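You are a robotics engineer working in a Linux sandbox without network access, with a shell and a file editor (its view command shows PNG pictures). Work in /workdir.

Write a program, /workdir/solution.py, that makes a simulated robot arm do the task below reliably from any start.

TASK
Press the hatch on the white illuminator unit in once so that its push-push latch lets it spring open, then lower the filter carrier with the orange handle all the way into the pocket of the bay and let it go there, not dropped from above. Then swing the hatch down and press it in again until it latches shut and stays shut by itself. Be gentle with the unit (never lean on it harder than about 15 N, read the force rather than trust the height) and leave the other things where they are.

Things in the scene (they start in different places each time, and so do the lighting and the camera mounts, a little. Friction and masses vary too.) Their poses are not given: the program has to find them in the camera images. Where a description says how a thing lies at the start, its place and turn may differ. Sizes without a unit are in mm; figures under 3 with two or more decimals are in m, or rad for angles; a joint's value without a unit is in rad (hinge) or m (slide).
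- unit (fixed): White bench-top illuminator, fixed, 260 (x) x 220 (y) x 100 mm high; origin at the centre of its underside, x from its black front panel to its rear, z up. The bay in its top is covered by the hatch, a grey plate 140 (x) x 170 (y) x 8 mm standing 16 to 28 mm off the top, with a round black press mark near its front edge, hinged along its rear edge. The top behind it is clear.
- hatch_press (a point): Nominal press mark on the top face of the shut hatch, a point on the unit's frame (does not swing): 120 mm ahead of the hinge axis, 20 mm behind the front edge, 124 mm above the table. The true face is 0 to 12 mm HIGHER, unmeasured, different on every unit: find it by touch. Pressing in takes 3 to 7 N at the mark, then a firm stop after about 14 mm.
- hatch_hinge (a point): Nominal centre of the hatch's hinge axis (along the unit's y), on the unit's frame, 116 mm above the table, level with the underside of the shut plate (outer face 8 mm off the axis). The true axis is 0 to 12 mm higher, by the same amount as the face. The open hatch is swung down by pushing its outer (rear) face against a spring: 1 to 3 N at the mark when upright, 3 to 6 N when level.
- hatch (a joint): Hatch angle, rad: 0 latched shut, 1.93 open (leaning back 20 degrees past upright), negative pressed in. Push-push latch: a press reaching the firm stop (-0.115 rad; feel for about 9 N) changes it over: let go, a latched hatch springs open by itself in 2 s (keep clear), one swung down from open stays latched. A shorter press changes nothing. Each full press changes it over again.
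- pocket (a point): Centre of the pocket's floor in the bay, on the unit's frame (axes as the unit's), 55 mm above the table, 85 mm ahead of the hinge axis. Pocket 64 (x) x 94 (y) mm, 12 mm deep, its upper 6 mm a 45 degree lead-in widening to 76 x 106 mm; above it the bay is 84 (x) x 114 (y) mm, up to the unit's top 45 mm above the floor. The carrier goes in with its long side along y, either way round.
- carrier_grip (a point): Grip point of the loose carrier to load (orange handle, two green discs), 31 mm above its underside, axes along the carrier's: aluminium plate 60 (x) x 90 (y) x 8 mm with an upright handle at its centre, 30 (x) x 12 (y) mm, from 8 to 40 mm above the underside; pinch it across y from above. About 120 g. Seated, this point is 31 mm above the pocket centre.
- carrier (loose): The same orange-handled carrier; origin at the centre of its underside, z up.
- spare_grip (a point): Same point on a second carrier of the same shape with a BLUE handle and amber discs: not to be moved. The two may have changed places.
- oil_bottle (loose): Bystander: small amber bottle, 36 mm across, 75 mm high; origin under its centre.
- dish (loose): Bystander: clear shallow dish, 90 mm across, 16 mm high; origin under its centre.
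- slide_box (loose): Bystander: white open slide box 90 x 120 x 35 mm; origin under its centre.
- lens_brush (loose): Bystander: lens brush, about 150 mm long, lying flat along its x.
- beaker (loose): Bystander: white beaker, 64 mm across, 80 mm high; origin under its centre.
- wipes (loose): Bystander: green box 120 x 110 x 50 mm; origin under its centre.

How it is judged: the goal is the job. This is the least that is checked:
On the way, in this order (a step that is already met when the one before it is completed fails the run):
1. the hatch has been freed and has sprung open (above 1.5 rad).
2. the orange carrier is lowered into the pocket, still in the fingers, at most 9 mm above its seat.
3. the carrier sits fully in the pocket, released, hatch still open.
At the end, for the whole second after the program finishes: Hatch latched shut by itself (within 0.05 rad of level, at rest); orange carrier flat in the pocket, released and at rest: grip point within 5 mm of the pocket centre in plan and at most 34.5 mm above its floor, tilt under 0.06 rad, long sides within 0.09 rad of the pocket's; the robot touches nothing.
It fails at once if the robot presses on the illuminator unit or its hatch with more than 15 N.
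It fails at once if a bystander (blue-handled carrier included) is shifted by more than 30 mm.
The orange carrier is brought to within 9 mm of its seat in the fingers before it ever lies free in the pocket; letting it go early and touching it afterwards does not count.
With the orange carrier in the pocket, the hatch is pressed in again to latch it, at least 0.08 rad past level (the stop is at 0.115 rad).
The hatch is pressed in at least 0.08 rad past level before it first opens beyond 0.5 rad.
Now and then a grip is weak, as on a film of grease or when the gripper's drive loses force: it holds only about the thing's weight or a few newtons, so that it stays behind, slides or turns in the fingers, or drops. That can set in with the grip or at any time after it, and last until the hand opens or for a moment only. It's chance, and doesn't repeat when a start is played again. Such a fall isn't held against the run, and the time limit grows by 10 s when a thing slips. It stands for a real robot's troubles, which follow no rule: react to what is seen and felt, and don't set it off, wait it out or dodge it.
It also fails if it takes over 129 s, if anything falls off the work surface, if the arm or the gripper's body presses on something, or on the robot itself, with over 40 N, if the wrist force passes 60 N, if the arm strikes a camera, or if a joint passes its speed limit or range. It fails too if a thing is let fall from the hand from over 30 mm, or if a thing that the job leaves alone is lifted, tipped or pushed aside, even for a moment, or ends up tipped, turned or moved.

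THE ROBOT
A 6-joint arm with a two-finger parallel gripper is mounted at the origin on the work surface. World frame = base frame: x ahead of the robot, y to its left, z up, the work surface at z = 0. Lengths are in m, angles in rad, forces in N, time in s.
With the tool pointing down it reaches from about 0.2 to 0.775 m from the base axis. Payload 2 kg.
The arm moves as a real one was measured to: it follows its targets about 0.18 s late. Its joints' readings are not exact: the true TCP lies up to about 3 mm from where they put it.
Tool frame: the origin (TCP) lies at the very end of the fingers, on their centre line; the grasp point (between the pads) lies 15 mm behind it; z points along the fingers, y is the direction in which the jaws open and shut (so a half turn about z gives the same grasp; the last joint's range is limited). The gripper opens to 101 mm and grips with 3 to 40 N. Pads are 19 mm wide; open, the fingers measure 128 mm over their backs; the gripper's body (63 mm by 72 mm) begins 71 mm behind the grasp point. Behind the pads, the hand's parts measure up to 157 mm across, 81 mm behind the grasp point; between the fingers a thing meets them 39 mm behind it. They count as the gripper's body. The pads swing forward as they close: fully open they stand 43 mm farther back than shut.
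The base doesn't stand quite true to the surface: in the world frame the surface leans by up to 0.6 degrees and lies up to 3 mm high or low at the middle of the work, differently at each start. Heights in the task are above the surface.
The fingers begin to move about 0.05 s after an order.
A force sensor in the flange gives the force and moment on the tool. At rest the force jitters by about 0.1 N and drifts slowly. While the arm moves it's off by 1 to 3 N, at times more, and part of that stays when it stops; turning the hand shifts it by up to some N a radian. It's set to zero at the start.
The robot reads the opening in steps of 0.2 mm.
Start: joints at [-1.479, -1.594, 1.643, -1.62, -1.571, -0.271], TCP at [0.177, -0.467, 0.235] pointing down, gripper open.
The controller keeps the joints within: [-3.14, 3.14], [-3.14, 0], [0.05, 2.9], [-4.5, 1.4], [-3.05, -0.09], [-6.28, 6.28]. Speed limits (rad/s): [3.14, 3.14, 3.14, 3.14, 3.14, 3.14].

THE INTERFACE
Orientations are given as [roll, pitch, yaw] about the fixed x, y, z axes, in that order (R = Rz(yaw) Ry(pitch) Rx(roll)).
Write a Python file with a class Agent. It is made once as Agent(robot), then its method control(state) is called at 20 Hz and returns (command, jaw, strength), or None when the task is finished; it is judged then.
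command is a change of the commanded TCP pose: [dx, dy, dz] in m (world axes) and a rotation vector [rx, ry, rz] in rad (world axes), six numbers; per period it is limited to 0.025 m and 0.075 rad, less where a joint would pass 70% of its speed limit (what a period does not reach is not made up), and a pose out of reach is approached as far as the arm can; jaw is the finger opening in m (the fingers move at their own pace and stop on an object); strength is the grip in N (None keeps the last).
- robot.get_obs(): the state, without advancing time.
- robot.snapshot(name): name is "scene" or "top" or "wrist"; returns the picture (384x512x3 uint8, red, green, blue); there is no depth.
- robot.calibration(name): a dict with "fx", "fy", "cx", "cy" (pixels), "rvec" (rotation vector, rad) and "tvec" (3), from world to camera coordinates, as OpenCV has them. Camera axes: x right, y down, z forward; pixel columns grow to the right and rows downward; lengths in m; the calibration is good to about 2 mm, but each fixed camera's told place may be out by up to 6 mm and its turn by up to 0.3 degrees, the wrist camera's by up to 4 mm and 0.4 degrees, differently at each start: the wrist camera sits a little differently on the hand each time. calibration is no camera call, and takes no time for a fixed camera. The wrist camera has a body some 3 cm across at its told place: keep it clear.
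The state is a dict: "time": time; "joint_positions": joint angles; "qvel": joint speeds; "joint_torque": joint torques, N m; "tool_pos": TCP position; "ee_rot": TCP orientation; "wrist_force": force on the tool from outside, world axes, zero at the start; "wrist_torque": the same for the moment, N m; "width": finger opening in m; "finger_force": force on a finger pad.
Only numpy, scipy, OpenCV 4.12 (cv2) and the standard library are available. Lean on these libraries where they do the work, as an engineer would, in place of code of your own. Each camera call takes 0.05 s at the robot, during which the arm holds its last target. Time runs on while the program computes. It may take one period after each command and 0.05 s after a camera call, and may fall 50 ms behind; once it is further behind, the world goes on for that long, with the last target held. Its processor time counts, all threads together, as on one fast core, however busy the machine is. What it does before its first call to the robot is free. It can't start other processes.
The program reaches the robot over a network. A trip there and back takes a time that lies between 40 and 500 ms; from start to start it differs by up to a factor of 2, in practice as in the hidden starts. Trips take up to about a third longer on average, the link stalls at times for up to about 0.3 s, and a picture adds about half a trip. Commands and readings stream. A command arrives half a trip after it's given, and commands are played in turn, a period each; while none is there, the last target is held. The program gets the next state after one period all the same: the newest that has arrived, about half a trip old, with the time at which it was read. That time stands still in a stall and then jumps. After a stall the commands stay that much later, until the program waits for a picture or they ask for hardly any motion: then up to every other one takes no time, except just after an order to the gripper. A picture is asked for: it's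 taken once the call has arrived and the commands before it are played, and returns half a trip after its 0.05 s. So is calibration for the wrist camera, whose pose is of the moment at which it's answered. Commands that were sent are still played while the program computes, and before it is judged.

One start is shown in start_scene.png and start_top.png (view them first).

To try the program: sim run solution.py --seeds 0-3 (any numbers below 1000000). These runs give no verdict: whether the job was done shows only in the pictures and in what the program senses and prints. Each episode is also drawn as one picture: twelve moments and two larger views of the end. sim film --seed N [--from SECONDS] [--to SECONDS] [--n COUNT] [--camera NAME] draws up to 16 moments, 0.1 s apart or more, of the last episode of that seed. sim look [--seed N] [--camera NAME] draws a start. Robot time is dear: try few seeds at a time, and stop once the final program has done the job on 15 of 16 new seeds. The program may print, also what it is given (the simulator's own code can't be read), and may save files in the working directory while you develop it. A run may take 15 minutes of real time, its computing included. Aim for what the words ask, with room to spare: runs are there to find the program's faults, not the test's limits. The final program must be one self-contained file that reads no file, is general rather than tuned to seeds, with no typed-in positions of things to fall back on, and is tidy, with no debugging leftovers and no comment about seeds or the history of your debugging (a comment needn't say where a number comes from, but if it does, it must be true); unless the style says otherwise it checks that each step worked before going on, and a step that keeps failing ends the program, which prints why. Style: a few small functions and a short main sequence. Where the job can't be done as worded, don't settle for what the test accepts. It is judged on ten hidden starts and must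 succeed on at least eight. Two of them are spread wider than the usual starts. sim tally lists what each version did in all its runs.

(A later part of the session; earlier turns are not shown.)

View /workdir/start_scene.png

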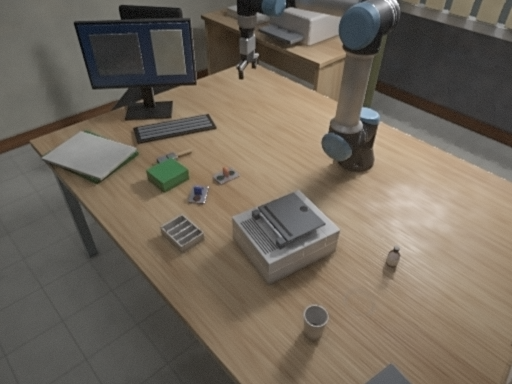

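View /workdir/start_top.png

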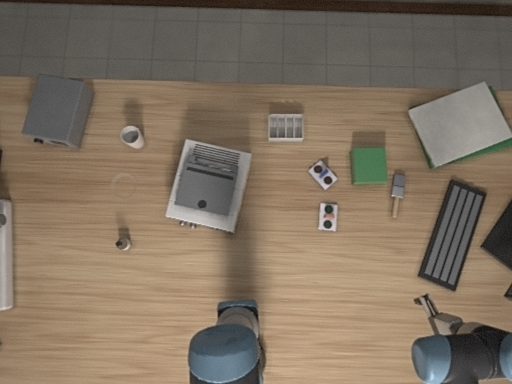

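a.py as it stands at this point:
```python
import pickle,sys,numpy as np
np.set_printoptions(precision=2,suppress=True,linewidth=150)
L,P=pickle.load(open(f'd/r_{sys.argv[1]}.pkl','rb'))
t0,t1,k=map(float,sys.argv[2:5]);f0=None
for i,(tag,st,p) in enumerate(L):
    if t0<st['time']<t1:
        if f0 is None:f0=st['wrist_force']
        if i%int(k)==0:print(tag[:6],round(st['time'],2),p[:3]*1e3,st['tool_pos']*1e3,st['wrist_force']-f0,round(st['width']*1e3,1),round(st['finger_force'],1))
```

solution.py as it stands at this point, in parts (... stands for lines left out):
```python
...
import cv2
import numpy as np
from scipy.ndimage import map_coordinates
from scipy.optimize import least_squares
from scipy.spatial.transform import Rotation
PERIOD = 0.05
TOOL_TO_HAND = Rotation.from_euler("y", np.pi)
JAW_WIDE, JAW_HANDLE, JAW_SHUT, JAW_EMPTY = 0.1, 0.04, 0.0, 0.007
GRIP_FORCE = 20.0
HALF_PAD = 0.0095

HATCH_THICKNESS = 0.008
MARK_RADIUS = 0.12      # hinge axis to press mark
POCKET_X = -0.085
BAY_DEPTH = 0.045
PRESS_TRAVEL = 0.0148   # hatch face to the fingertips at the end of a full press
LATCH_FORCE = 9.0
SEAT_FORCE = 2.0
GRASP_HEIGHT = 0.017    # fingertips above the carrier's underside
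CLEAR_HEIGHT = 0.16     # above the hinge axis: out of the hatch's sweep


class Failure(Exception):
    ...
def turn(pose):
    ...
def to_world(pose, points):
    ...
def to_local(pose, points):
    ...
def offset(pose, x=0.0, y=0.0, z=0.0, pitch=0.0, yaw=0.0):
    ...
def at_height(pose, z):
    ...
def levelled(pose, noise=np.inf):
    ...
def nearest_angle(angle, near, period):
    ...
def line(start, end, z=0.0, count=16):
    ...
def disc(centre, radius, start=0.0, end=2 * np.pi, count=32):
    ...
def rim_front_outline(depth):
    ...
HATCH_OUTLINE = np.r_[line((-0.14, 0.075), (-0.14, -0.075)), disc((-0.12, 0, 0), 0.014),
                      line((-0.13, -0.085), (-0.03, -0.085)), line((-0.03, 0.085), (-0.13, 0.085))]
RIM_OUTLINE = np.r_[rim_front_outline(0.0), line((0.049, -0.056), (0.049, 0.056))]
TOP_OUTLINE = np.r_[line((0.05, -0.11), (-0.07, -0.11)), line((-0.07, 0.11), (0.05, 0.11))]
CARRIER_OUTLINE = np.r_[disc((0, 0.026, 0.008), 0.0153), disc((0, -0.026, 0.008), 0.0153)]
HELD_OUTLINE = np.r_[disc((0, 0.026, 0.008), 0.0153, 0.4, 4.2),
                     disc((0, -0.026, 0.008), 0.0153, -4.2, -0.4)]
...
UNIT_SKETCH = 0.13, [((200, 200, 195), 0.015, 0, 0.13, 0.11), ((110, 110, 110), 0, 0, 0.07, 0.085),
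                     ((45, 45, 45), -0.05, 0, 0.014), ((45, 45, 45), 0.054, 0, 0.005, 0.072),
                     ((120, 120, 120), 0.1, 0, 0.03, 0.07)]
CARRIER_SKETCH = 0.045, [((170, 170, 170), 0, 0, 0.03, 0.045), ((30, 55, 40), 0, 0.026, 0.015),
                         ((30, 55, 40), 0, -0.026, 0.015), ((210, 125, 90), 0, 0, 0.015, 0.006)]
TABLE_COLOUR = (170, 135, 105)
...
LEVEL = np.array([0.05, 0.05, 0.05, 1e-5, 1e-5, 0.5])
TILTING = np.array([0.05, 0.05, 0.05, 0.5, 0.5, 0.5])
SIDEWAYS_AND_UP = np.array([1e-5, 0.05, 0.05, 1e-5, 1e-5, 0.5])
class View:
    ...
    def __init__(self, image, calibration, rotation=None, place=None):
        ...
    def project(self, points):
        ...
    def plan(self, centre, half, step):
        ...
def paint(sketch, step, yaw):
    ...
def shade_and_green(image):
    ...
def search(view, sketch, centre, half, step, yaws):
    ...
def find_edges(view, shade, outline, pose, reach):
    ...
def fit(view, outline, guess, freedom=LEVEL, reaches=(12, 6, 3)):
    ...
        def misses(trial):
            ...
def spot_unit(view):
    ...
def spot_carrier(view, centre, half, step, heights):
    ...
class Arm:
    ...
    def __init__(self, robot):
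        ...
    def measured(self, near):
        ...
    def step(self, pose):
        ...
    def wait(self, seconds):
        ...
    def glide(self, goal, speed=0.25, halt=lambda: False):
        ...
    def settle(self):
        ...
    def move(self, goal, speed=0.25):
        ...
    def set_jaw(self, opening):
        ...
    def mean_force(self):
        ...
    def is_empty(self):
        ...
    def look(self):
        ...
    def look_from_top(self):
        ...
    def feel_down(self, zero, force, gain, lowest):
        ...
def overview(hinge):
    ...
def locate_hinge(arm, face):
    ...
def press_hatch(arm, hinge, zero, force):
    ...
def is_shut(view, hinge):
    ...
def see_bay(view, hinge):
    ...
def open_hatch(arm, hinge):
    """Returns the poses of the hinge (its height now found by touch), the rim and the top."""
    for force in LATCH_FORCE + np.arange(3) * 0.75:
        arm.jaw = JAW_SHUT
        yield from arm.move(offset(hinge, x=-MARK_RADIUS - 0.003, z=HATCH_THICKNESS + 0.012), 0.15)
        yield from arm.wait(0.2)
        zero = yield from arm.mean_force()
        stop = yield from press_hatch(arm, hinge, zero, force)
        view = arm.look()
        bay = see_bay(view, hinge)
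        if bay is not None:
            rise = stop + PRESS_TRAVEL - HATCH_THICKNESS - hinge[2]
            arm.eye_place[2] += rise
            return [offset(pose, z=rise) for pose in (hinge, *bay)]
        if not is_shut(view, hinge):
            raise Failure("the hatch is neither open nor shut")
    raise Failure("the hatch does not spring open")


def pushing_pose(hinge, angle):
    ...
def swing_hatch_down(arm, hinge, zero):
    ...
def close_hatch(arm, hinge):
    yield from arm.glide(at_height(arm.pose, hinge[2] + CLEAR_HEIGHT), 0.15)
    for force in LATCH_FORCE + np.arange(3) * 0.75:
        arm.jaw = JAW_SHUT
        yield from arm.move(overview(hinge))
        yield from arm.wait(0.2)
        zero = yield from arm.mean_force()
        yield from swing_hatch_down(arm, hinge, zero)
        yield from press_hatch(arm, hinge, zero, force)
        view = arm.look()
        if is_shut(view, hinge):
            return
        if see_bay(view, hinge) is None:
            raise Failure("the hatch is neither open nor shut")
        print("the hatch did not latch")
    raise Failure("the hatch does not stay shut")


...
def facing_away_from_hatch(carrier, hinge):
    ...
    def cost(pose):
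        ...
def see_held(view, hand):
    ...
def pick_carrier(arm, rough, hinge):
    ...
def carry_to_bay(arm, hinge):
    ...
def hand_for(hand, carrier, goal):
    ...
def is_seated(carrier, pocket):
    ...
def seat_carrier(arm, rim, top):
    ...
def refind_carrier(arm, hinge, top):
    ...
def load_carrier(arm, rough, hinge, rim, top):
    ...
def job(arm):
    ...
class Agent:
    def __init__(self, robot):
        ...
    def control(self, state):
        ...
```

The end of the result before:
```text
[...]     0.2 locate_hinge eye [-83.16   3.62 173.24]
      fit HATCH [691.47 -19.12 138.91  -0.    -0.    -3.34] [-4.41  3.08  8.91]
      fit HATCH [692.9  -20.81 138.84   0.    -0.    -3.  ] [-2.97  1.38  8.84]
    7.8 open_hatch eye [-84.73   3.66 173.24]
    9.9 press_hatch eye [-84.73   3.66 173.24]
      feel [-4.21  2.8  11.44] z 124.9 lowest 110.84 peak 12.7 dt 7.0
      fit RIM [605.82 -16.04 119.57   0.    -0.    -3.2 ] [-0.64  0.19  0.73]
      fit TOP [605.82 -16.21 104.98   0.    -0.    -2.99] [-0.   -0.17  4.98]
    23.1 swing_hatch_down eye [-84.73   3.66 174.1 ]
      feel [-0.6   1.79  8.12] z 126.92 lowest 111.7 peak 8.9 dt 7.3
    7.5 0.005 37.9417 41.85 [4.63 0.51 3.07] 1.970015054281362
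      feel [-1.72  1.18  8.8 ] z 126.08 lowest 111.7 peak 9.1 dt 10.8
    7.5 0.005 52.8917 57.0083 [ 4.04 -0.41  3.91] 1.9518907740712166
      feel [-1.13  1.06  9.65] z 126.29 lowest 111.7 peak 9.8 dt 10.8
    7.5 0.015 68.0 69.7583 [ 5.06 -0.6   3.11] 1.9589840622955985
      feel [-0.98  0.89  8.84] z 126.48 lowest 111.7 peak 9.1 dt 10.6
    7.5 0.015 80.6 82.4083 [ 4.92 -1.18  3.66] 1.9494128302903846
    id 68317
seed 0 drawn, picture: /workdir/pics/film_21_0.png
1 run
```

```bash
cd /workdir; cat > c.py <<'E'
import pickle,sys,numpy as np,cv2
L,P=pickle.load(open(f'd/r_{sys.argv[1]}.pkl','rb'))
im=np.full((900,1500,3),255,np.uint8)
X=lambda z:int((z*1e3-122)*55);Y=lambda f:int(880-f*140)
for z in range(122,150,2):cv2.line(im,(X(z/1e3),0),(X(z/1e3),900),(220,220,220));cv2.putText(im,str(z),(X(z/1e3),895),0,.5,0)
for f in range(7):cv2.line(im,(0,Y(f)),(1500,Y(f)),(220,220,220));cv2.putText(im,str(f),(0,Y(f)),0,.5,0)
for (a,b),c in zip(((9,17),(17,20),(28,38),(38,42),(42,53),(53,57)),((0,0,0),(150,150,150),(0,0,255),(0,160,255),(255,0,0),(0,170,0))):
    p=np.array([(X(s['tool_pos'][2]),Y(s['finger_force'])) for _,s,_ in L if a<s['time']<b])
    cv2.polylines(im,[p],False,c,1)
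cv2.imwrite('m.png',im)
E
python3 c.py 68317
```

View /workdir/m.png

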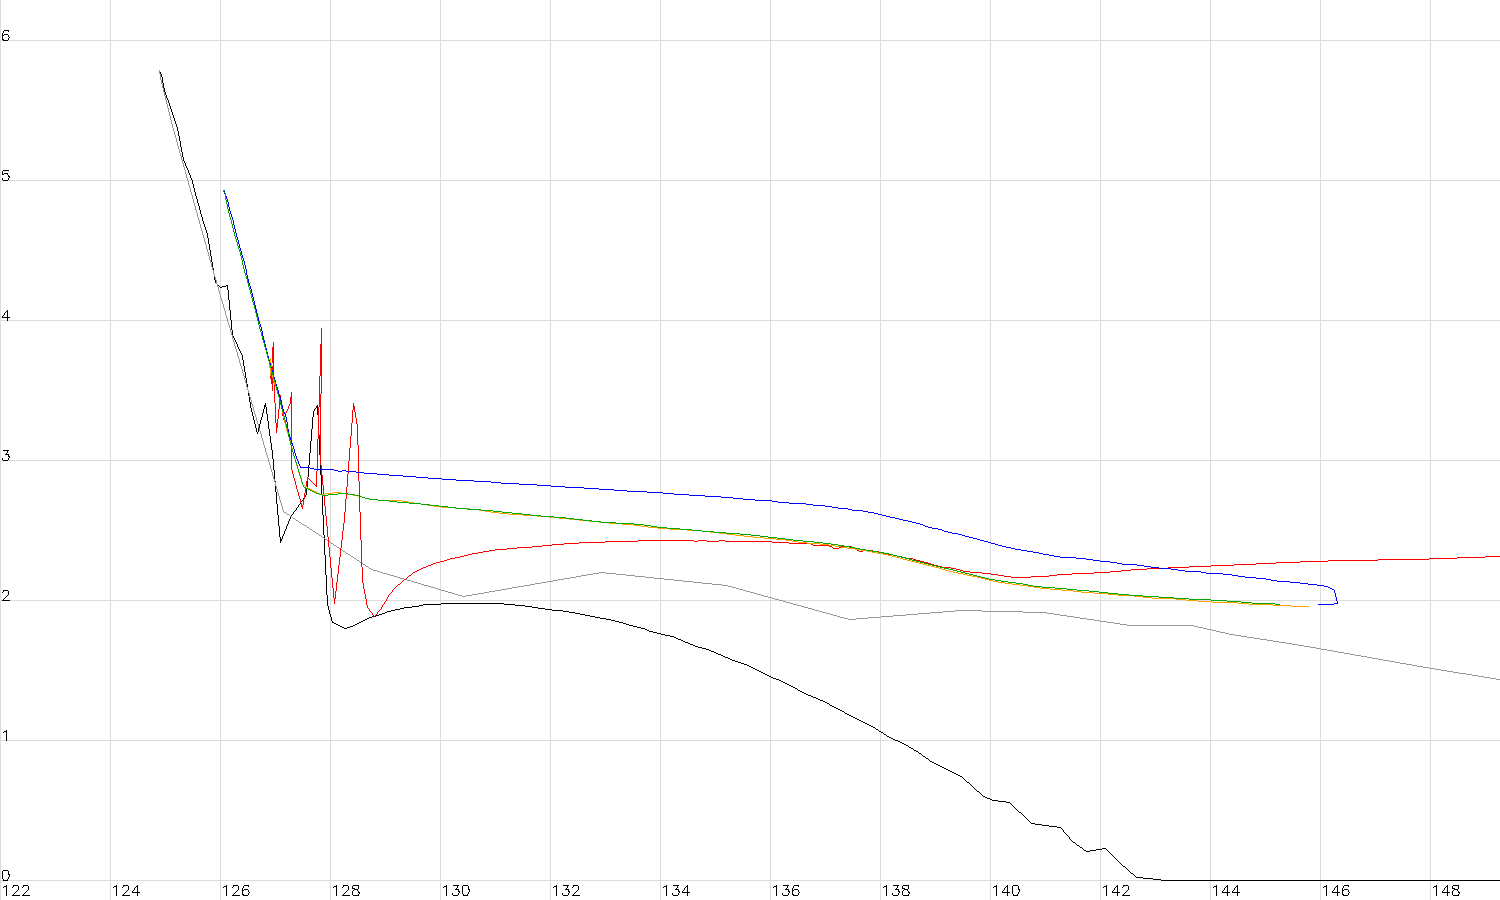

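```bash
cd /workdir; cat > exp.py <<'E'
def job(arm):
    view = arm.look_from_top()
    face = spot_unit(view)
    hinge = yield from locate_hinge(arm, face)
    hinge, rim, top = yield from open_hatch(arm, hinge)
    arm.jaw=0
    yield from arm.wait(1.5)
    zero = yield from arm.mean_force()
    yield from swing_hatch_down(arm, hinge, zero)
    def lin(z,v):
        p=arm.pose;n=int(abs(z-p[2])/v/.05)+1
        for zz in np.linspace(p[2],z,n+1)[1:]: yield from arm.step(at_height(p,zz))
    def press(z,v):
        t=arm.state['time']
        yield from lin(z,v)
        yield from arm.wait(1)
        f=arm.state['wrist_force']-zero;ff=arm.state['finger_force']
        yield from arm.move(at_height(arm.pose,.147),.025)
        yield from arm.wait(.2)
        latched=arm.state['finger_force']<.5
        print('PRESS',z,v,round(t,1),round(arm.state['time'],1),f,round(ff,2),'latched',latched)
        return latched
    for z,v in ((.1255,.03),(.1255,.012),(.128,.005),(.1272,.005),(.1255,.006),(.129,.005),(.1245,.02),(.1266,.003)):
        if (yield from press(z,v)):
            yield from press(.1255,.02)
        for ph in np.linspace(0,2*np.pi,70):
            yield from arm.step(pushing_pose(hinge,.05+.6*(1-np.cos(ph))/2))
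        yield from arm.wait(.3)
        if arm.state['time']>112:break
E
cat solution.py devtail.py exp.py > dev.py; sim run dev.py --seeds 0 | tail -n 22
```

```text
      search 0.83 [626.   -18.   130.     0.     0.    -5.73]
      search 0.83 [626.   -18.   130.     0.     0.    -3.44]
    0.2 locate_hinge eye [-83.16   3.62 173.24]
      fit HATCH [691.48 -19.11 138.96   0.    -0.    -3.34] [-4.39  3.09  8.96]
      fit HATCH [692.9  -20.82 138.89   0.    -0.    -3.01] [-2.97  1.37  8.89]
    7.7 open_hatch eye [-84.73   3.68 173.24]
    9.8 press_hatch eye [-84.73   3.68 173.24]
      feel [-4.43  2.4  11.54] z 124.82 lowest 110.89 peak 12.6 dt 6.9
      fit RIM [605.82 -16.03 119.53   0.    -0.    -3.24] [-0.64  0.18  0.64]
      fit TOP [605.82 -16.2  104.99   0.    -0.    -2.99] [-0.   -0.16  4.99]
    22.8 swing_hatch_down eye [-84.73   3.68 173.96]
    PRESS 0.1255 0.03 30.4 33.5 [-0.87  4.44 10.81] 4.68 latched False
    PRESS 0.1255 0.012 37.3 41.7 [-3.55  5.01 10.6 ] 4.83 latched False
    PRESS 0.128 0.005 45.5 51.7 [-1.68  3.82  6.63] 2.93 latched False
    PRESS 0.1272 0.005 55.5 61.8 [-1.33  4.17  6.5 ] 2.97 latched False
    PRESS 0.1255 0.006 65.6 71.6 [-3.42  4.38  9.48] 4.81 latched False
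    PRESS 0.129 0.005 75.4 81.3 [-2.17  3.6   7.33] 2.9 latched False
    PRESS 0.1245 0.02 85.1 88.8 [-4.99  4.63 12.93] 6.03 latched False
    PRESS 0.1266 0.003 92.4 101.7 [-2.65  3.99  7.8 ] 3.46 latched False
    id 69967
seed 0 drawn, picture: /workdir/pics/film_22_0.png
1 run
```

```bash
cd /workdir; cat > c.py <<'E'
import pickle,sys,numpy as np,cv2
L,P=pickle.load(open(f'd/r_{sys.argv[1]}.pkl','rb'))
T=eval(sys.argv[2]);o=[]
for a,b in T:
    im=np.full((330,750,3),255,np.uint8)
    X=lambda z:int((z*1e3-122)*27);Y=lambda f:int(320-f*55)
    for z in range(122,150,2):cv2.line(im,(X(z/1e3),0),(X(z/1e3),900),(220,220,220));cv2.putText(im,str(z),(X(z/1e3),325),0,.4,0)
    for f in range(7):cv2.line(im,(0,Y(f)),(1500,Y(f)),(220,220,220));cv2.putText(im,str(f),(0,Y(f)),0,.5,0)
    p=np.array([(X(s['tool_pos'][2]),Y(s['finger_force'])) for _,s,_ in L if a<s['time']<b]);k=p[:,0].argmin()
    cv2.polylines(im,[p[:k+1]],False,(0,0,255),1);cv2.polylines(im,[p[k:]],False,(255,0,0),1);o.append(im)
while len(o)%2:o.append(im*0)
cv2.imwrite('m.png',np.vstack([np.hstack(o[i:i+2]) for i in range(0,len(o),2)]))
E
python3 c.py 69967 "[(30,33.5),(37,41.7),(45,51.7),(55,61.8),(65,71.6),(75,81.3),(85,88.8),(92,101.7)]"
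```

View /workdir/m.png

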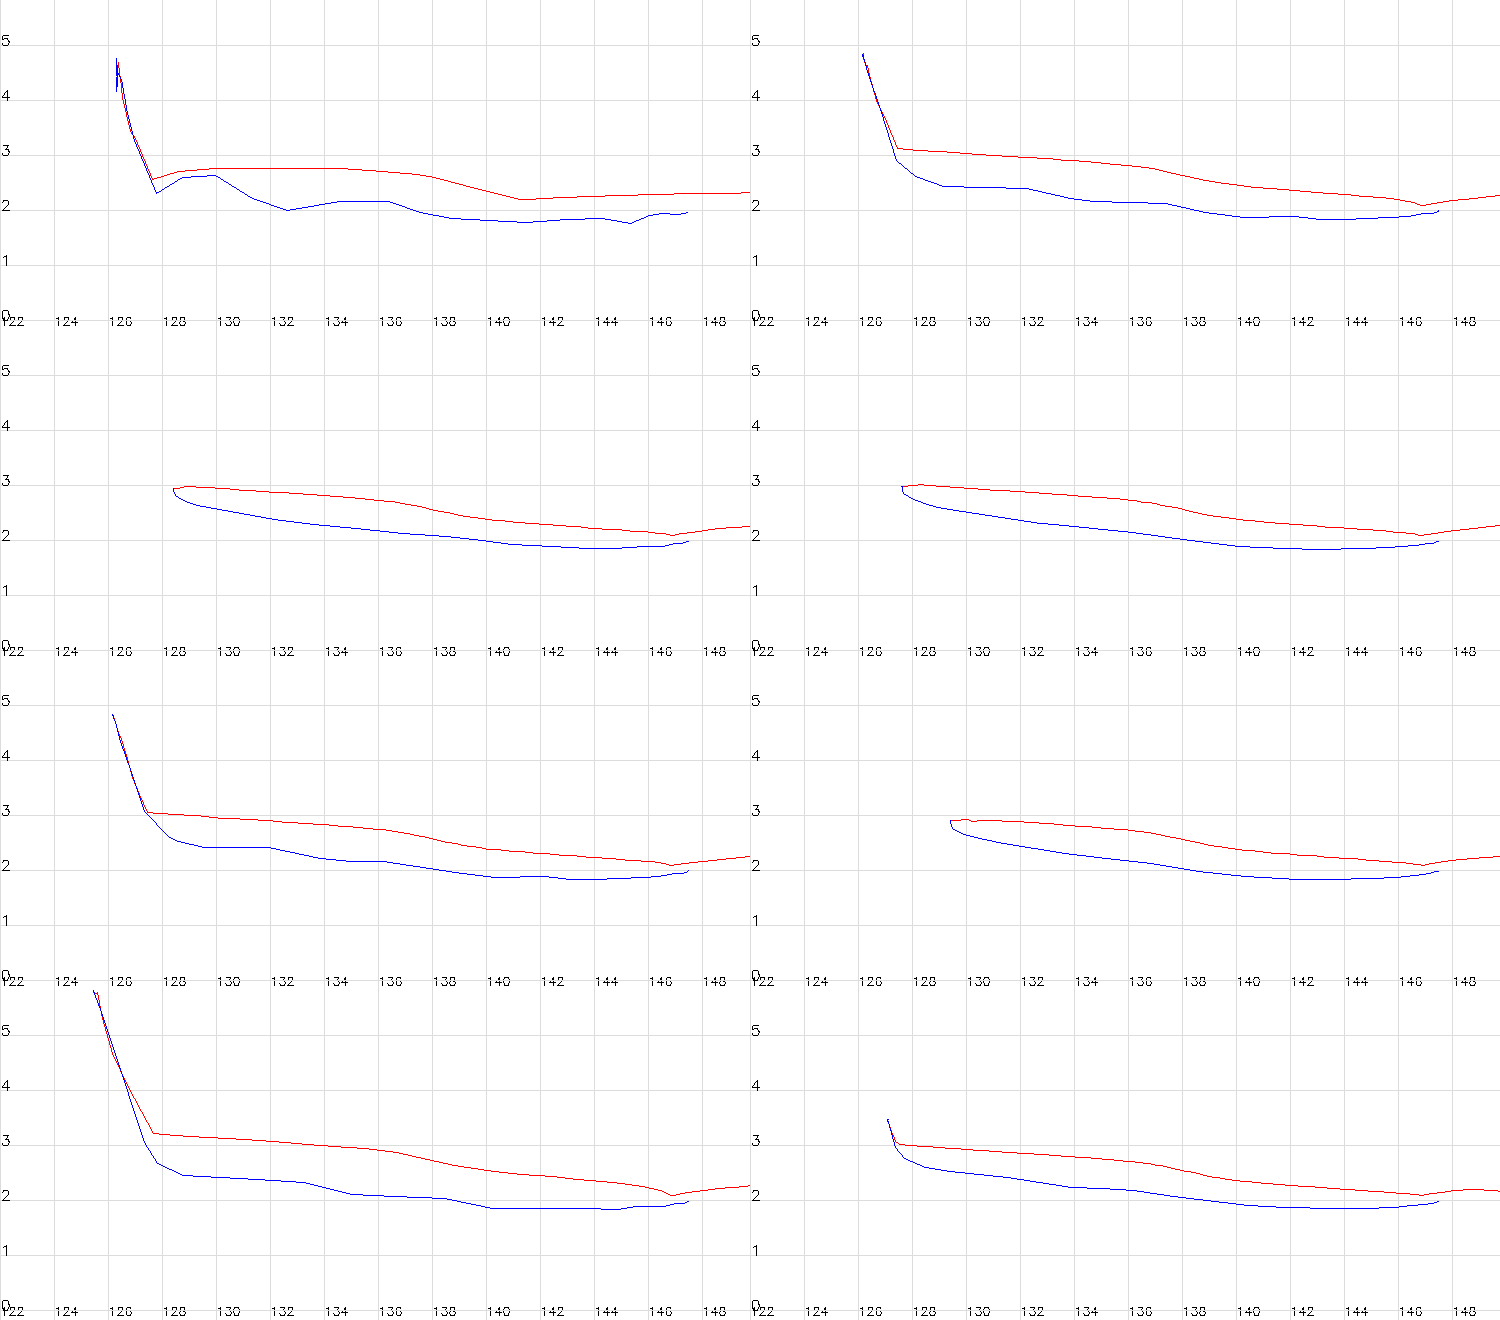

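```bash
cd /workdir; python3 a.py 69967 30.8 32.9 1 | cut -c8-; cat > exp.py <<'E'
def job(arm):
    view = arm.look_from_top()
    face = spot_unit(view)
    hinge = yield from locate_hinge(arm, face)
    hinge, rim, top = yield from open_hatch(arm, hinge)
    arm.jaw=0
    yield from arm.wait(1.5)
    zero = yield from arm.mean_force()
    yield from swing_hatch_down(arm, hinge, zero)
    def lin(z,v):
        p=arm.pose;n=int(abs(z-p[2])/v/.05)+1
        for zz in np.linspace(p[2],z,n+1)[1:]: yield from arm.step(at_height(p,zz))
    def press(z,v,dw):
        t=arm.state['time']
        yield from lin(.131,max(v,.015))
        yield from lin(z,v)
        yield from arm.wait(dw)
        yield from lin(.147,.03)
        yield from arm.wait(.8)
        latched=arm.state['finger_force']<.5
        print('PRESS',z,v,dw,(round(t,1),round(arm.state['time'],1)),'latched',latched)
        return latched
    for z,v,dw in ((.128,.003,1),(.1245,.03,.15),(.1255,.008,0),(.1245,.05,1),(.1255,.001,1),(.1285,.003,1),(.1255,.01,3),(.1272,.01,.3),(.1262,.005,0)):
        if (yield from press(z,v,dw)):
            yield from press(.1255,.01,.5)
        for ph in np.linspace(0,np.pi,50): yield from arm.step(pushing_pose(hinge,.05+2.0*(1-np.cos(ph))/2))
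        yield from arm.wait(.5)
        for ph in np.linspace(np.pi,0,70): yield from arm.step(pushing_pose(hinge,.0+2.05*(1-np.cos(ph))/2))
        if arm.state['time']>118:break
E
cat solution.py devtail.py exp.py > dev.py; sim run dev.py --seeds 0 | tail -n 16
```

```text
30.82 [571.5  -14.37 125.5 ] [572.48 -14.06 142.85] [0. 0. 0.] 0.0 2.2
30.88 [571.5  -14.37 125.5 ] [572.37 -14.07 142.1 ] [-0.39 -0.41 -0.17] 0.0 2.2
30.92 [571.5  -14.37 125.5 ] [572.3  -14.07 141.57] [-0.54 -0.6  -0.35] 0.0 2.2
30.94 [571.5  -14.37 125.5 ] [572.26 -14.07 141.29] [-0.93 -0.58 -0.11] 0.0 2.2
31.02 [571.5  -14.37 125.5 ] [572.21 -14.04 140.2 ] [-0.38 -0.29 -0.58] 0.0 2.3
31.05 [571.5  -14.37 125.5 ] [572.19 -14.05 139.75] [-0.85 -0.08 -0.57] 0.0 2.4
31.12 [571.5  -14.37 125.5 ] [572.13 -14.01 138.09] [-1.37  0.34  0.35] 0.0 2.6
31.15 [571.5  -14.37 125.5 ] [572.1  -13.99 137.47] [-1.2   0.34  0.66] 0.0 2.6
31.2 [571.5  -14.37 125.5 ] [572.05 -13.96 136.18] [-1.75  0.76  0.12] 0.0 2.7
31.26 [571.5  -14.37 125.5 ] [572.01 -13.95 134.6 ] [-1.78  1.08 -0.48] 0.0 2.7
31.28 [571.5  -14.37 125.5 ] [572.   -13.93 133.92] [-1.53  1.24 -0.18] 0.0 2.8
31.38 [571.5  -14.37 125.5 ] [571.98 -13.89 131.36] [-2.9   1.06  0.1 ] 0.0 2.8
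31.43 [571.5  -14.37 125.5 ] [571.97 -13.89 129.96] [-2.65  0.74  0.07] 0.0 2.8
31.48 [571.5  -14.37 125.5 ] [571.98 -13.86 128.62] [-2.21  1.25  0.28] 0.0 2.7
31.52 [571.5  -14.37 125.5 ] [571.99 -13.85 127.63] [-2.08  1.48 -0.1 ] 0.0 2.6
31.57 [571.5  -14.37 125.5 ] [572.01 -13.83 127.01] [-2.8   1.33  1.68] 0.0 3.3
31.6 [571.5  -14.37 125.5 ] [572.03 -13.82 126.84] [-2.84  1.19  1.83] 0.0 3.4
31.67 [571.5  -14.37 125.5 ] [572.06 -13.85 126.55] [-3.22  1.55  3.25] 0.0 4.0
31.72 [571.5  -14.37 125.5 ] [572.07 -13.83 126.46] [-3.47  1.85  3.89] 0.0 4.4
31.77 [571.5  -14.37 125.5 ] [572.08 -13.85 126.42] [-3.66  1.41  4.24] 0.0 4.5
31.82 [571.5  -14.37 125.5 ] [572.09 -13.85 126.4 ] [-3.69  1.72  4.69] 0.0 4.7
31.82 [571.5  -14.37 125.66] [572.09 -13.85 126.4 ] [-3.69  1.72  4.69] 0.0 4.7
31.82 [571.5  -14.37 126.15] [572.09 -13.85 126.4 ] [-3.69  1.72  4.69] 0.0 4.7
31.82 [571.5  -14.37 126.94] [572.09 -13.85 126.4 ] [-3.69  1.72  4.69] 0.0 4.7
32.02 [571.5  -14.37 128.02] [572.09 -13.83 126.31] [-3.42  1.71  4.08] 0.2 4.5
32.07 [571.5  -14.37 129.34] [572.09 -13.83 126.33] [-3.6   1.7   4.62] 0.2 4.7
32.11 [571.5  -14.37 130.88] [572.09 -13.85 126.36] [-3.59  1.56  4.15] 0.2 4.5
32.15 [571.5  -14.37 132.57] [572.08 -13.83 126.34] [-3.29  1.56  3.97] 0.2 4.3
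32.22 [571.5  -14.37 134.38] [572.08 -13.83 126.31] [-3.16  1.49  3.47] 0.0 4.1
32.27 [571.5  -14.37 136.25] [572.08 -13.84 126.3 ] [-3.56  1.5   3.87] 0.2 4.3
32.31 [571.5  -14.37 138.12] [572.08 -13.84 126.31] [-3.19  1.47  3.7 ] 0.2 4.3
32.38 [571.5  -14.37 139.93] [572.09 -13.84 126.36] [-3.62  1.65  4.3 ] 0.2 4.5
32.42 [571.5  -14.37 141.62] [572.08 -13.83 126.49] [-3.29  1.63  3.67] 0.2 4.4
32.48 [571.5  -14.37 143.16] [572.03 -13.84 126.73] [-3.36  1.43  2.39] 0.0 3.8
32.51 [571.5  -14.37 144.48] [572.   -13.84 126.99] [-2.88  1.5   0.92] 0.0 3.3
32.58 [571.5  -14.37 145.56] [571.96 -13.82 127.81] [-2.11  0.7  -0.81] 0.0 2.3
32.62 [571.5  -14.37 146.35] [571.94 -13.83 128.74] [-2.52  0.42  0.09] 0.0 2.6
32.67 [571.5  -14.37 146.84] [571.93 -13.86 129.97] [-2.78  0.41  0.18] 0.0 2.6
32.73 [571.5  -14.37 147.  ] [571.91 -13.89 131.37] [-2.05  1.26 -0.34] 0.0 2.2
32.77 [571.5  -14.37 147.  ] [571.92 -13.88 132.64] [-2.01  0.91 -0.76] 0.0 2.0
32.83 [571.5  -14.37 147.  ] [571.94 -13.91 134.59] [-2.33  0.32 -1.  ] 0.0 2.2
32.88 [571.5  -14.37 147.  ] [571.98 -13.96 136.37] [-2.3  -0.11 -1.59] 0.0 2.2
      feel [-4.38  2.71 11.43] z 124.91 lowest 110.91 peak 12.7 dt 6.9
      fit RIM [605.82 -16.01 119.61   0.    -0.    -3.25] [-0.63  0.17  0.7 ]
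      fit TOP [605.82 -16.17 104.98   0.    -0.    -3.  ] [-0.   -0.16  4.98]
    22.9 swing_hatch_down eye [-84.73   3.7  174.04]
    PRESS 0.128 0.003 1 (30.4, 34.5) latched False
    PRESS 0.1245 0.03 0.15 (41.0, 43.3) latched False
    PRESS 0.1255 0.008 0 (49.8, 52.6) latched False
    PRESS 0.1245 0.05 1 (59.1, 62.0) latched False
    PRESS 0.1255 0.001 1 (68.5, 77.2) latched False
    PRESS 0.1285 0.003 1 (83.7, 87.6) latched False
    PRESS 0.1255 0.01 3 (94.1, 99.9) latched False
    PRESS 0.1272 0.01 0.3 (106.4, 109.2) latched False
    PRESS 0.1262 0.005 0 (115.6, 118.8) latched False
    id 67413
seed 0 drawn, picture: /workdir/pics/film_23_0.png
1 run
```

```bash
cd /workdir; python3 c.py 67413 "[(30,34.5),(41,43.3),(49.8,52.6),(59,62),(68.5,77.2),(83.7,87.6),(94,99.9),(106.4,109.2)]"; python3 a.py 67413 84.5 87.2 1 | cut -c8- | awk '{print $1,$(NF-5),$(NF-4),$NF}' | paste - - -
```

View /workdir/m.png

```text
84.51 136.41] [0. 2.7	84.56 135.68] [-0.14 2.7	84.61 134.95] [-0.78 2.8
84.64 134.47] [-0.35 2.8	84.7 133.62] [-0.04 2.8	84.76 0.03 -0.45 2.8
84.8 132.35] [-0.46 2.8	84.82 ] [-0.29 2.8	84.9 131.63] [-0.13 2.8
84.96 [ 0.07 2.8	85.01 131.16] [-0.23 2.8	85.04 131.04] [-0.13 2.8
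85.11 130.82] [-0.16 2.8	85.15 [ 0.04 2.8	85.21 [ 0.04 2.8
85.24 130.41] [-0.18 2.8	85.31 130.22] [-0.14 2.8	85.36 130.07] [-0.09 2.8
85.4 129.95] [-0.09 2.8	85.43 [ 0.4 2.8	85.48 ] [-0.01 2.8
85.55 129.52] [-0.09 2.8	85.61 129.35] [-0.14 2.8	85.66 [ 0.02 2.8
85.71 [ 0.03 2.8	85.75 [ 0.12 2.8	85.8 [ 0.02 2.8
85.85 [ 0.05 2.8	85.91 [ 0.16 2.8	85.96 [ 0.04 2.8
85.98 [ 0.09 2.8	86.05 129.11] [-0.15 2.8	86.09 [ 0.11 2.8
86.15 129.11] [-0.07 2.8	86.18 [-0. -0.18 2.8	86.23 129.11] [-0.27 2.8
86.3 [ 0.1 2.8	86.35 [-0.03 -0.07 2.8	86.41 [-0.09 0.09 2.8
86.45 129.11] [-0.07 2.8	86.5 [ 0.18 2.8	86.56 [ 0.13 2.8
86.6 [ 0.24 2.7	86.66 129.65] [-0.04 2.5	86.7 130.31] [-0.06 2.4
86.76 131.51] [-0.47 2.3	86.81 132.72] [-0.4 2.3	86.85 ] [-0.52 2.2
86.91 [ 0.17 2.1	86.95 [ 0.79 2.1	87.01 [ 1.5 2.0
87.06 [ 1.37 1.9	87.09 [ 1.26 1.9	87.12 [ 2.03 1.9
```

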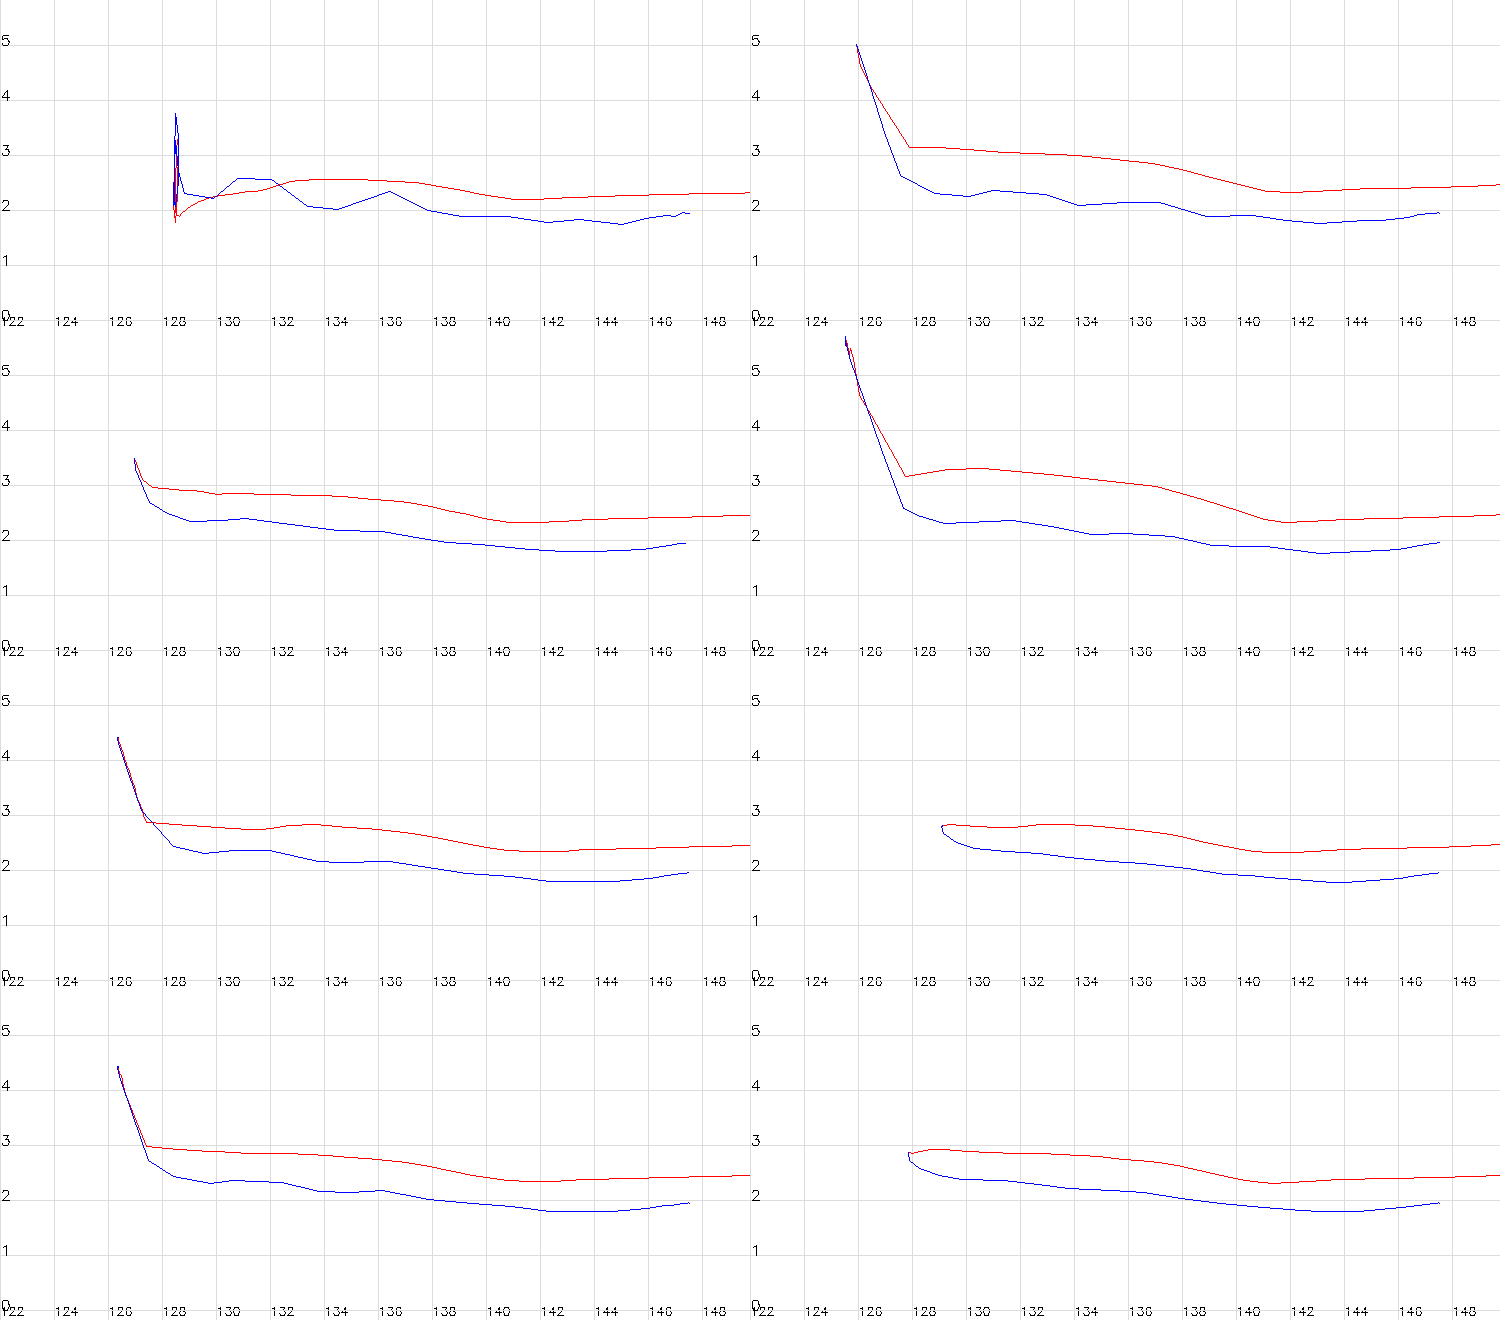

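```bash
cd /workdir; python3 a.py 67413 31.9 34.5 1 | cut -c8-; sed -i 's/^LATCH_FORCE = 9.0/LATCH_FORCE = 8.0/' solution.py; cat solution.py devtail.py | sed 's/np.arange(3) \* 0.75/np.arange(1)/' > dev.py; sim run dev.py --seeds 1-2
```

```text
32.01 [571.49 -14.34 128.  ] [571.93 -13.84 130.52] [0. 0. 0.] 0.0 2.3
32.06 [571.49 -14.34 128.  ] [571.93 -13.84 130.38] [0.04 0.07 0.12] 0.0 2.3
32.1 [571.49 -14.34 128.  ] [571.93 -13.83 130.25] [ 0.22 -0.12 -0.27] 0.0 2.3
32.13 [571.49 -14.34 128.  ] [571.94 -13.83 130.15] [ 0.19 -0.15 -0.05] 0.0 2.3
32.21 [571.49 -14.34 128.  ] [571.94 -13.84 129.93] [ 0.04 -0.18 -0.07] 0.0 2.2
32.25 [571.49 -14.34 128.  ] [571.93 -13.83 129.8 ] [ 0.15 -0.15 -0.33] 0.0 2.2
32.29 [571.49 -14.34 128.  ] [571.94 -13.83 129.69] [ 0.08 -0.07 -0.24] 0.0 2.2
32.36 [571.49 -14.34 128.  ] [571.94 -13.82 129.51] [ 0.08  0.13 -0.14] 0.0 2.2
32.41 [571.49 -14.34 128.  ] [571.94 -13.83 129.36] [ 0.11  0.59 -0.27] 0.0 2.1
32.46 [571.49 -14.34 128.  ] [571.94 -13.82 129.21] [ 0.01  0.27 -0.55] 0.0 2.1
32.49 [571.49 -14.34 128.  ] [571.93 -13.81 129.1 ] [-0.02  0.35 -0.83] 0.0 2.1
32.56 [571.49 -14.34 128.  ] [571.94 -13.82 128.91] [ 0.17 -0.13 -0.87] 0.0 2.0
32.61 [571.49 -14.34 128.  ] [571.93 -13.83 128.76] [ 0.13 -0.57 -0.85] 0.0 2.0
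32.66 [571.49 -14.34 128.  ] [571.91 -13.84 128.64] [-0.09 -1.15 -1.07] 0.0 1.9
32.71 [571.49 -14.34 128.  ] [571.88 -13.88 128.54] [-0.21 -0.75 -0.91] 0.0 1.9
32.75 [571.49 -14.34 128.  ] [571.88 -13.89 128.5 ] [-0.1  -0.86 -0.41] 0.0 2.0
32.8 [571.49 -14.34 128.  ] [571.9  -13.88 128.49] [-0.53 -0.8   0.25] 0.0 2.4
32.86 [571.49 -14.34 128.  ] [571.91 -13.88 128.55] [-1.48 -0.47  1.69] 0.0 3.1
32.91 [571.49 -14.34 128.  ] [571.93 -13.89 128.58] [-1.8  -0.6   2.03] 0.0 3.3
32.92 [571.49 -14.34 128.  ] [571.93 -13.89 128.6 ] [-1.88 -0.72  2.17] 0.0 3.3
33.01 [571.49 -14.34 128.  ] [571.9  -13.89 128.56] [-1.3  -0.66  0.25] 0.0 2.3
33.06 [571.49 -14.34 129.46] [571.88 -13.87 128.48] [-0.85 -0.61 -0.73] 0.0 1.8
33.11 [571.49 -14.34 130.92] [571.89 -13.87 128.43] [-0.73 -0.51  0.02] 0.0 2.1
33.16 [571.49 -14.34 132.38] [571.93 -13.87 128.51] [-1.31  0.07  3.01] 0.0 3.8
33.2 [571.49 -14.34 133.85] [571.95 -13.9  128.63] [-1.77 -0.95  2.49] 0.0 3.3
33.23 [571.49 -14.34 135.31] [571.92 -13.93 128.61] [-0.99 -0.81  0.87] 0.0 2.5
33.28 [571.49 -14.34 136.77] [571.89 -13.85 128.52] [-0.44  0.1  -0.42] 0.0 2.1
33.36 [571.49 -14.34 138.23] [571.89 -13.91 128.45] [ 0.06 -0.91 -0.25] 0.0 2.1
33.39 [571.49 -14.34 139.69] [571.9  -13.92 128.46] [-0.65 -0.08  1.26] 0.0 2.8
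33.42 [571.49 -14.34 141.15] [571.92 -13.88 128.51] [-0.91 -0.05  2.04] 0.0 3.3
33.49 [571.49 -14.34 142.62] [571.9  -13.88 128.62] [-0.76 -0.55  0.62] 0.0 2.7
33.53 [571.49 -14.34 144.08] [571.85 -13.9  128.83] [-0.78 -0.42 -0.31] 0.0 2.3
33.61 [571.49 -14.34 145.54] [571.84 -13.85 129.9 ] [ 0.01 -0.52 -0.78] 0.0 2.2
33.65 [571.49 -14.34 147.  ] [571.84 -13.89 130.81] [-0.35 -0.66 -0.46] 0.0 2.6
33.7 [571.49 -14.34 147.  ] [571.85 -13.95 132.06] [-0.53 -0.48 -0.05] 0.0 2.6
33.75 [571.49 -14.34 147.  ] [571.85 -13.91 133.38] [-0.37 -0.58 -1.94] 0.0 2.1
33.79 [571.49 -14.34 147.  ] [571.86 -13.92 134.51] [ 0.16 -1.19 -1.02] 0.0 2.0
33.86 [571.49 -14.34 147.  ] [571.92 -14.   136.43] [-0.02 -1.67 -0.24] 0.0 2.3
33.91 [571.49 -14.34 147.  ] [571.95 -14.   137.88] [ 0.66 -2.2  -0.7 ] 0.0 2.0
33.95 [571.49 -14.34 147.  ] [572.   -14.   139.08] [ 0.92 -1.96 -1.59] 0.0 1.9
34.01 [571.49 -14.34 147.  ] [572.07 -14.06 140.81] [ 1.77 -2.32 -1.71] 0.0 1.9
34.06 [571.49 -14.34 147.  ] [572.1  -14.11 142.27] [ 1.98 -2.24 -2.04] 0.0 1.8
34.1 [571.49 -14.34 147.  ] [572.07 -14.13 143.47] [ 1.75 -2.15 -1.77] 0.0 1.8
34.16 [571.49 -14.34 147.  ] [572.11 -14.19 145.07] [ 2.11 -2.96 -1.53] 0.0 1.7
34.2 [571.49 -14.34 147.  ] [572.15 -14.23 145.92] [ 2.31 -2.81 -2.34] 0.0 1.8
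34.26 [571.49 -14.34 147.  ] [572.19 -14.23 146.7 ] [ 2.31 -3.06 -1.71] 0.0 1.9
34.3 [571.49 -14.34 147.  ] [572.19 -14.24 147.02] [ 2.51 -3.   -2.1 ] 0.0 1.9
34.35 [571.49 -14.34 147.  ] [572.19 -14.27 147.26] [ 3.4  -3.33 -2.11] 0.0 2.0
34.41 [571.49 -14.34 147.  ] [572.22 -14.26 147.42] [ 3.41 -3.14 -2.24] 0.0 1.9
34.46 [571.49 -14.34 147.  ] [572.24 -14.27 147.52] [ 3.48 -3.46 -2.03] 0.0 1.9
34.48 [572.35 -14.38 146.23] [572.24 -14.27 147.53] [ 3.48 -3.45 -2.1 ] 0.0 1.9
seed 1: ran (66.63 s, 0.29 s of it while the program computed)
  peaks (forces smoothed over 0.04 s; joint_speed as a share of its limit): {'wrist_N': 11.34, 'joint_speed': 0.52}
  printed:
      search 0.71 [536.   102.   130.     0.     0.    11.46]
      search 0.72 [536.   102.   130.     0.     0.    10.31]
      search 0.82 [ 558. -208.    8.    0.    0.  -90.]
    0.1 locate_hinge eye [-83.16   3.63 173.23]
      fit HATCH [613.7  108.55 131.04  -0.     0.     9.4 ] [ 8.84 -5.98  1.04]
      fit HATCH [612.29 103.01 131.41  -0.    -0.     9.43] [  7.42 -11.52   1.41]
    7.3 open_hatch eye [-84.57   7.42 173.23]
    9.3 press_hatch eye [-84.57   7.42 173.23]
      feel [-5.28  0.53 10.06] z 117.52 lowest 103.41 peak 11.4 dt 7.4
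      fit RIM [525.92  93.25 116.01  -0.     0.     9.57] [-0.45  0.69  4.6 ]
      fit TOP [525.92  94.1  101.58  -0.     0.     9.67] [-0.    0.86  1.58]
    20.8 pick_carrier eye [-84.57   7.42 174.14]
      search 0.8 [ 564. -216.    8.    0.    0.  -90.]
      fit CARRIER [ 563.11 -217.6     2.57    0.53    0.8    92.79] [-0.89 -1.6   2.57]
      fit HELD [ 562.38 -218.35   17.96    0.31   -1.59   93.  ] [-0.72 -0.75  0.4 ]
    28.3 carry_to_bay eye [-84.57   7.42 174.14]
    31.7 seat_carrier eye [-84.57   7.42 174.14]
      fit HELD [525.69  92.94 144.55   1.27  -1.92   9.94] [-0.68  0.38  0.23]
      fit rimfront [526.2   93.01 116.77  -0.     0.     9.66] [ 0.27 -0.23 -0.15]
      fit HELD [525.98  93.04  87.77   1.12  -1.44   9.67] [-0.9   0.41  0.51]
      feel None z 80.17 lowest 78.97 peak 1.1 dt 2.0
      feel [-0.8   0.32  6.85] z 74.67 lowest 68.97 peak 7.0 dt 4.0
      fit HELD [526.17  93.08  58.39   0.79  -0.48   9.49] [-1.06  0.43  1.01]
      fit CARRIER [526.43  93.51  57.93   0.94  -0.76   9.34] [0.23 0.49 0.44]
    45.1 close_hatch eye [-84.57   7.42 174.14]
    47.4 swing_hatch_down eye [-84.57   7.42 174.14]
    54.6 press_hatch eye [-84.57   7.42 174.14]
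      feel [-3.26  2.14  9.73] z 118.17 lowest 104.32 peak 10.6 dt 6.6
      fit HATCH None 
      fit RIM [525.95  93.24 117.04  -0.     0.     9.57] [-0.43  0.68  4.72]
      fit TOP [525.95  94.11 102.4   -0.     0.     9.71] [-0.    0.87  2.4 ]
    the hatch did not latch
    stopped: the hatch does not stay shut
    id 28292
seed 2: ran (74.55 s, 0.25 s of it while the program computed)
  peaks (forces smoothed over 0.04 s; joint_speed as a share of its limit): {'wrist_N': 12.29, 'joint_speed': 0.42}
  printed:
      search 0.79 [512.    60.   130.     0.     0.   -11.46]
      search 0.8 [512.    60.   130.     0.     0.   -12.61]
      search 0.74 [ 546. -376.    8.    0.    0.    0.]
    0.2 locate_hinge eye [-83.16   3.63 173.24]
      fit HATCH [573.27  52.1  130.24  -0.     0.   -12.18] [-7.05  7.38  0.24]
      fit HATCH [576.62  50.14 130.23   0.    -0.   -11.83] [-3.7   5.41  0.23]
    8.1 open_hatch eye [-85.6    2.37 173.24]
    10.3 press_hatch eye [-85.6    2.37 173.24]
      feel [-3.13  1.84  9.7 ] z 118.94 lowest 102.23 peak 10.4 dt 7.8
      fit RIM [489.89  67.34 114.84   0.    -0.   -12.  ] [-0.87  0.46  4.61]
      fit TOP [489.89  67.48 100.02   0.    -0.   -11.95] [0.   0.15 0.02]
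    22.7 pick_carrier eye [-85.6    2.37 176.75]
      search 0.81 [ 538. -376.    8.    0.    0.    0.]
      fit CARRIER [ 538.24 -375.43    1.51    1.5     2.58    4.75] [0.24 0.57 1.51]
      fit HELD [ 538.2  -376.13   16.98    0.84   -0.52    4.63] [-0.04 -0.7   0.47]
    31.3 carry_to_bay eye [-85.6    2.37 176.75]
    36.7 seat_carrier eye [-85.6    2.37 176.75]
      fit HELD [490.52  66.12 146.3    0.23  -0.05 -12.12] [-0.25 -0.76  0.55]
      fit rimfront [490.57  66.1  117.88   0.    -0.   -12.  ] [ 0.68 -1.23 -0.47]
      fit HELD [490.58  66.1   88.48   0.3   -0.07 -12.  ] [-0.24 -0.76  0.5 ]
      feel None z 81.79 lowest 80.03 peak 1.2 dt 2.2
      feel [-1.76 -0.6   8.54] z 75.9 lowest 70.03 peak 8.9 dt 4.4
      fit HELD [490.71  66.28  59.51   0.85  -0.27 -11.84] [-0.05 -0.63  1.04]
      fit CARRIER [490.59  67.01  59.49   1.17   0.66 -11.93] [0.02 0.9  0.96]
    51.9 close_hatch eye [-85.6    2.37 176.75]
    54.3 swing_hatch_down eye [-85.6    2.37 176.75]
    61.7 press_hatch eye [-85.6    2.37 176.75]
      feel [-1.46  3.55 11.29] z 118.75 lowest 105.74 peak 12.0 dt 6.8
      fit HATCH None 
      fit RIM [489.92  67.35 118.48   0.    -0.   -11.99] [-0.85  0.48  4.73]
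      fit TOP [489.92  67.51 103.55   0.    -0.   -11.88] [0.   0.16 3.55]
    the hatch did not latch
    stopped: the hatch does not stay shut
    id 51460
seed 1 drawn, picture: /workdir/pics/film_25_1.png
seed 2 drawn, picture: /workdir/pics/film_25_2.png
2 run
```

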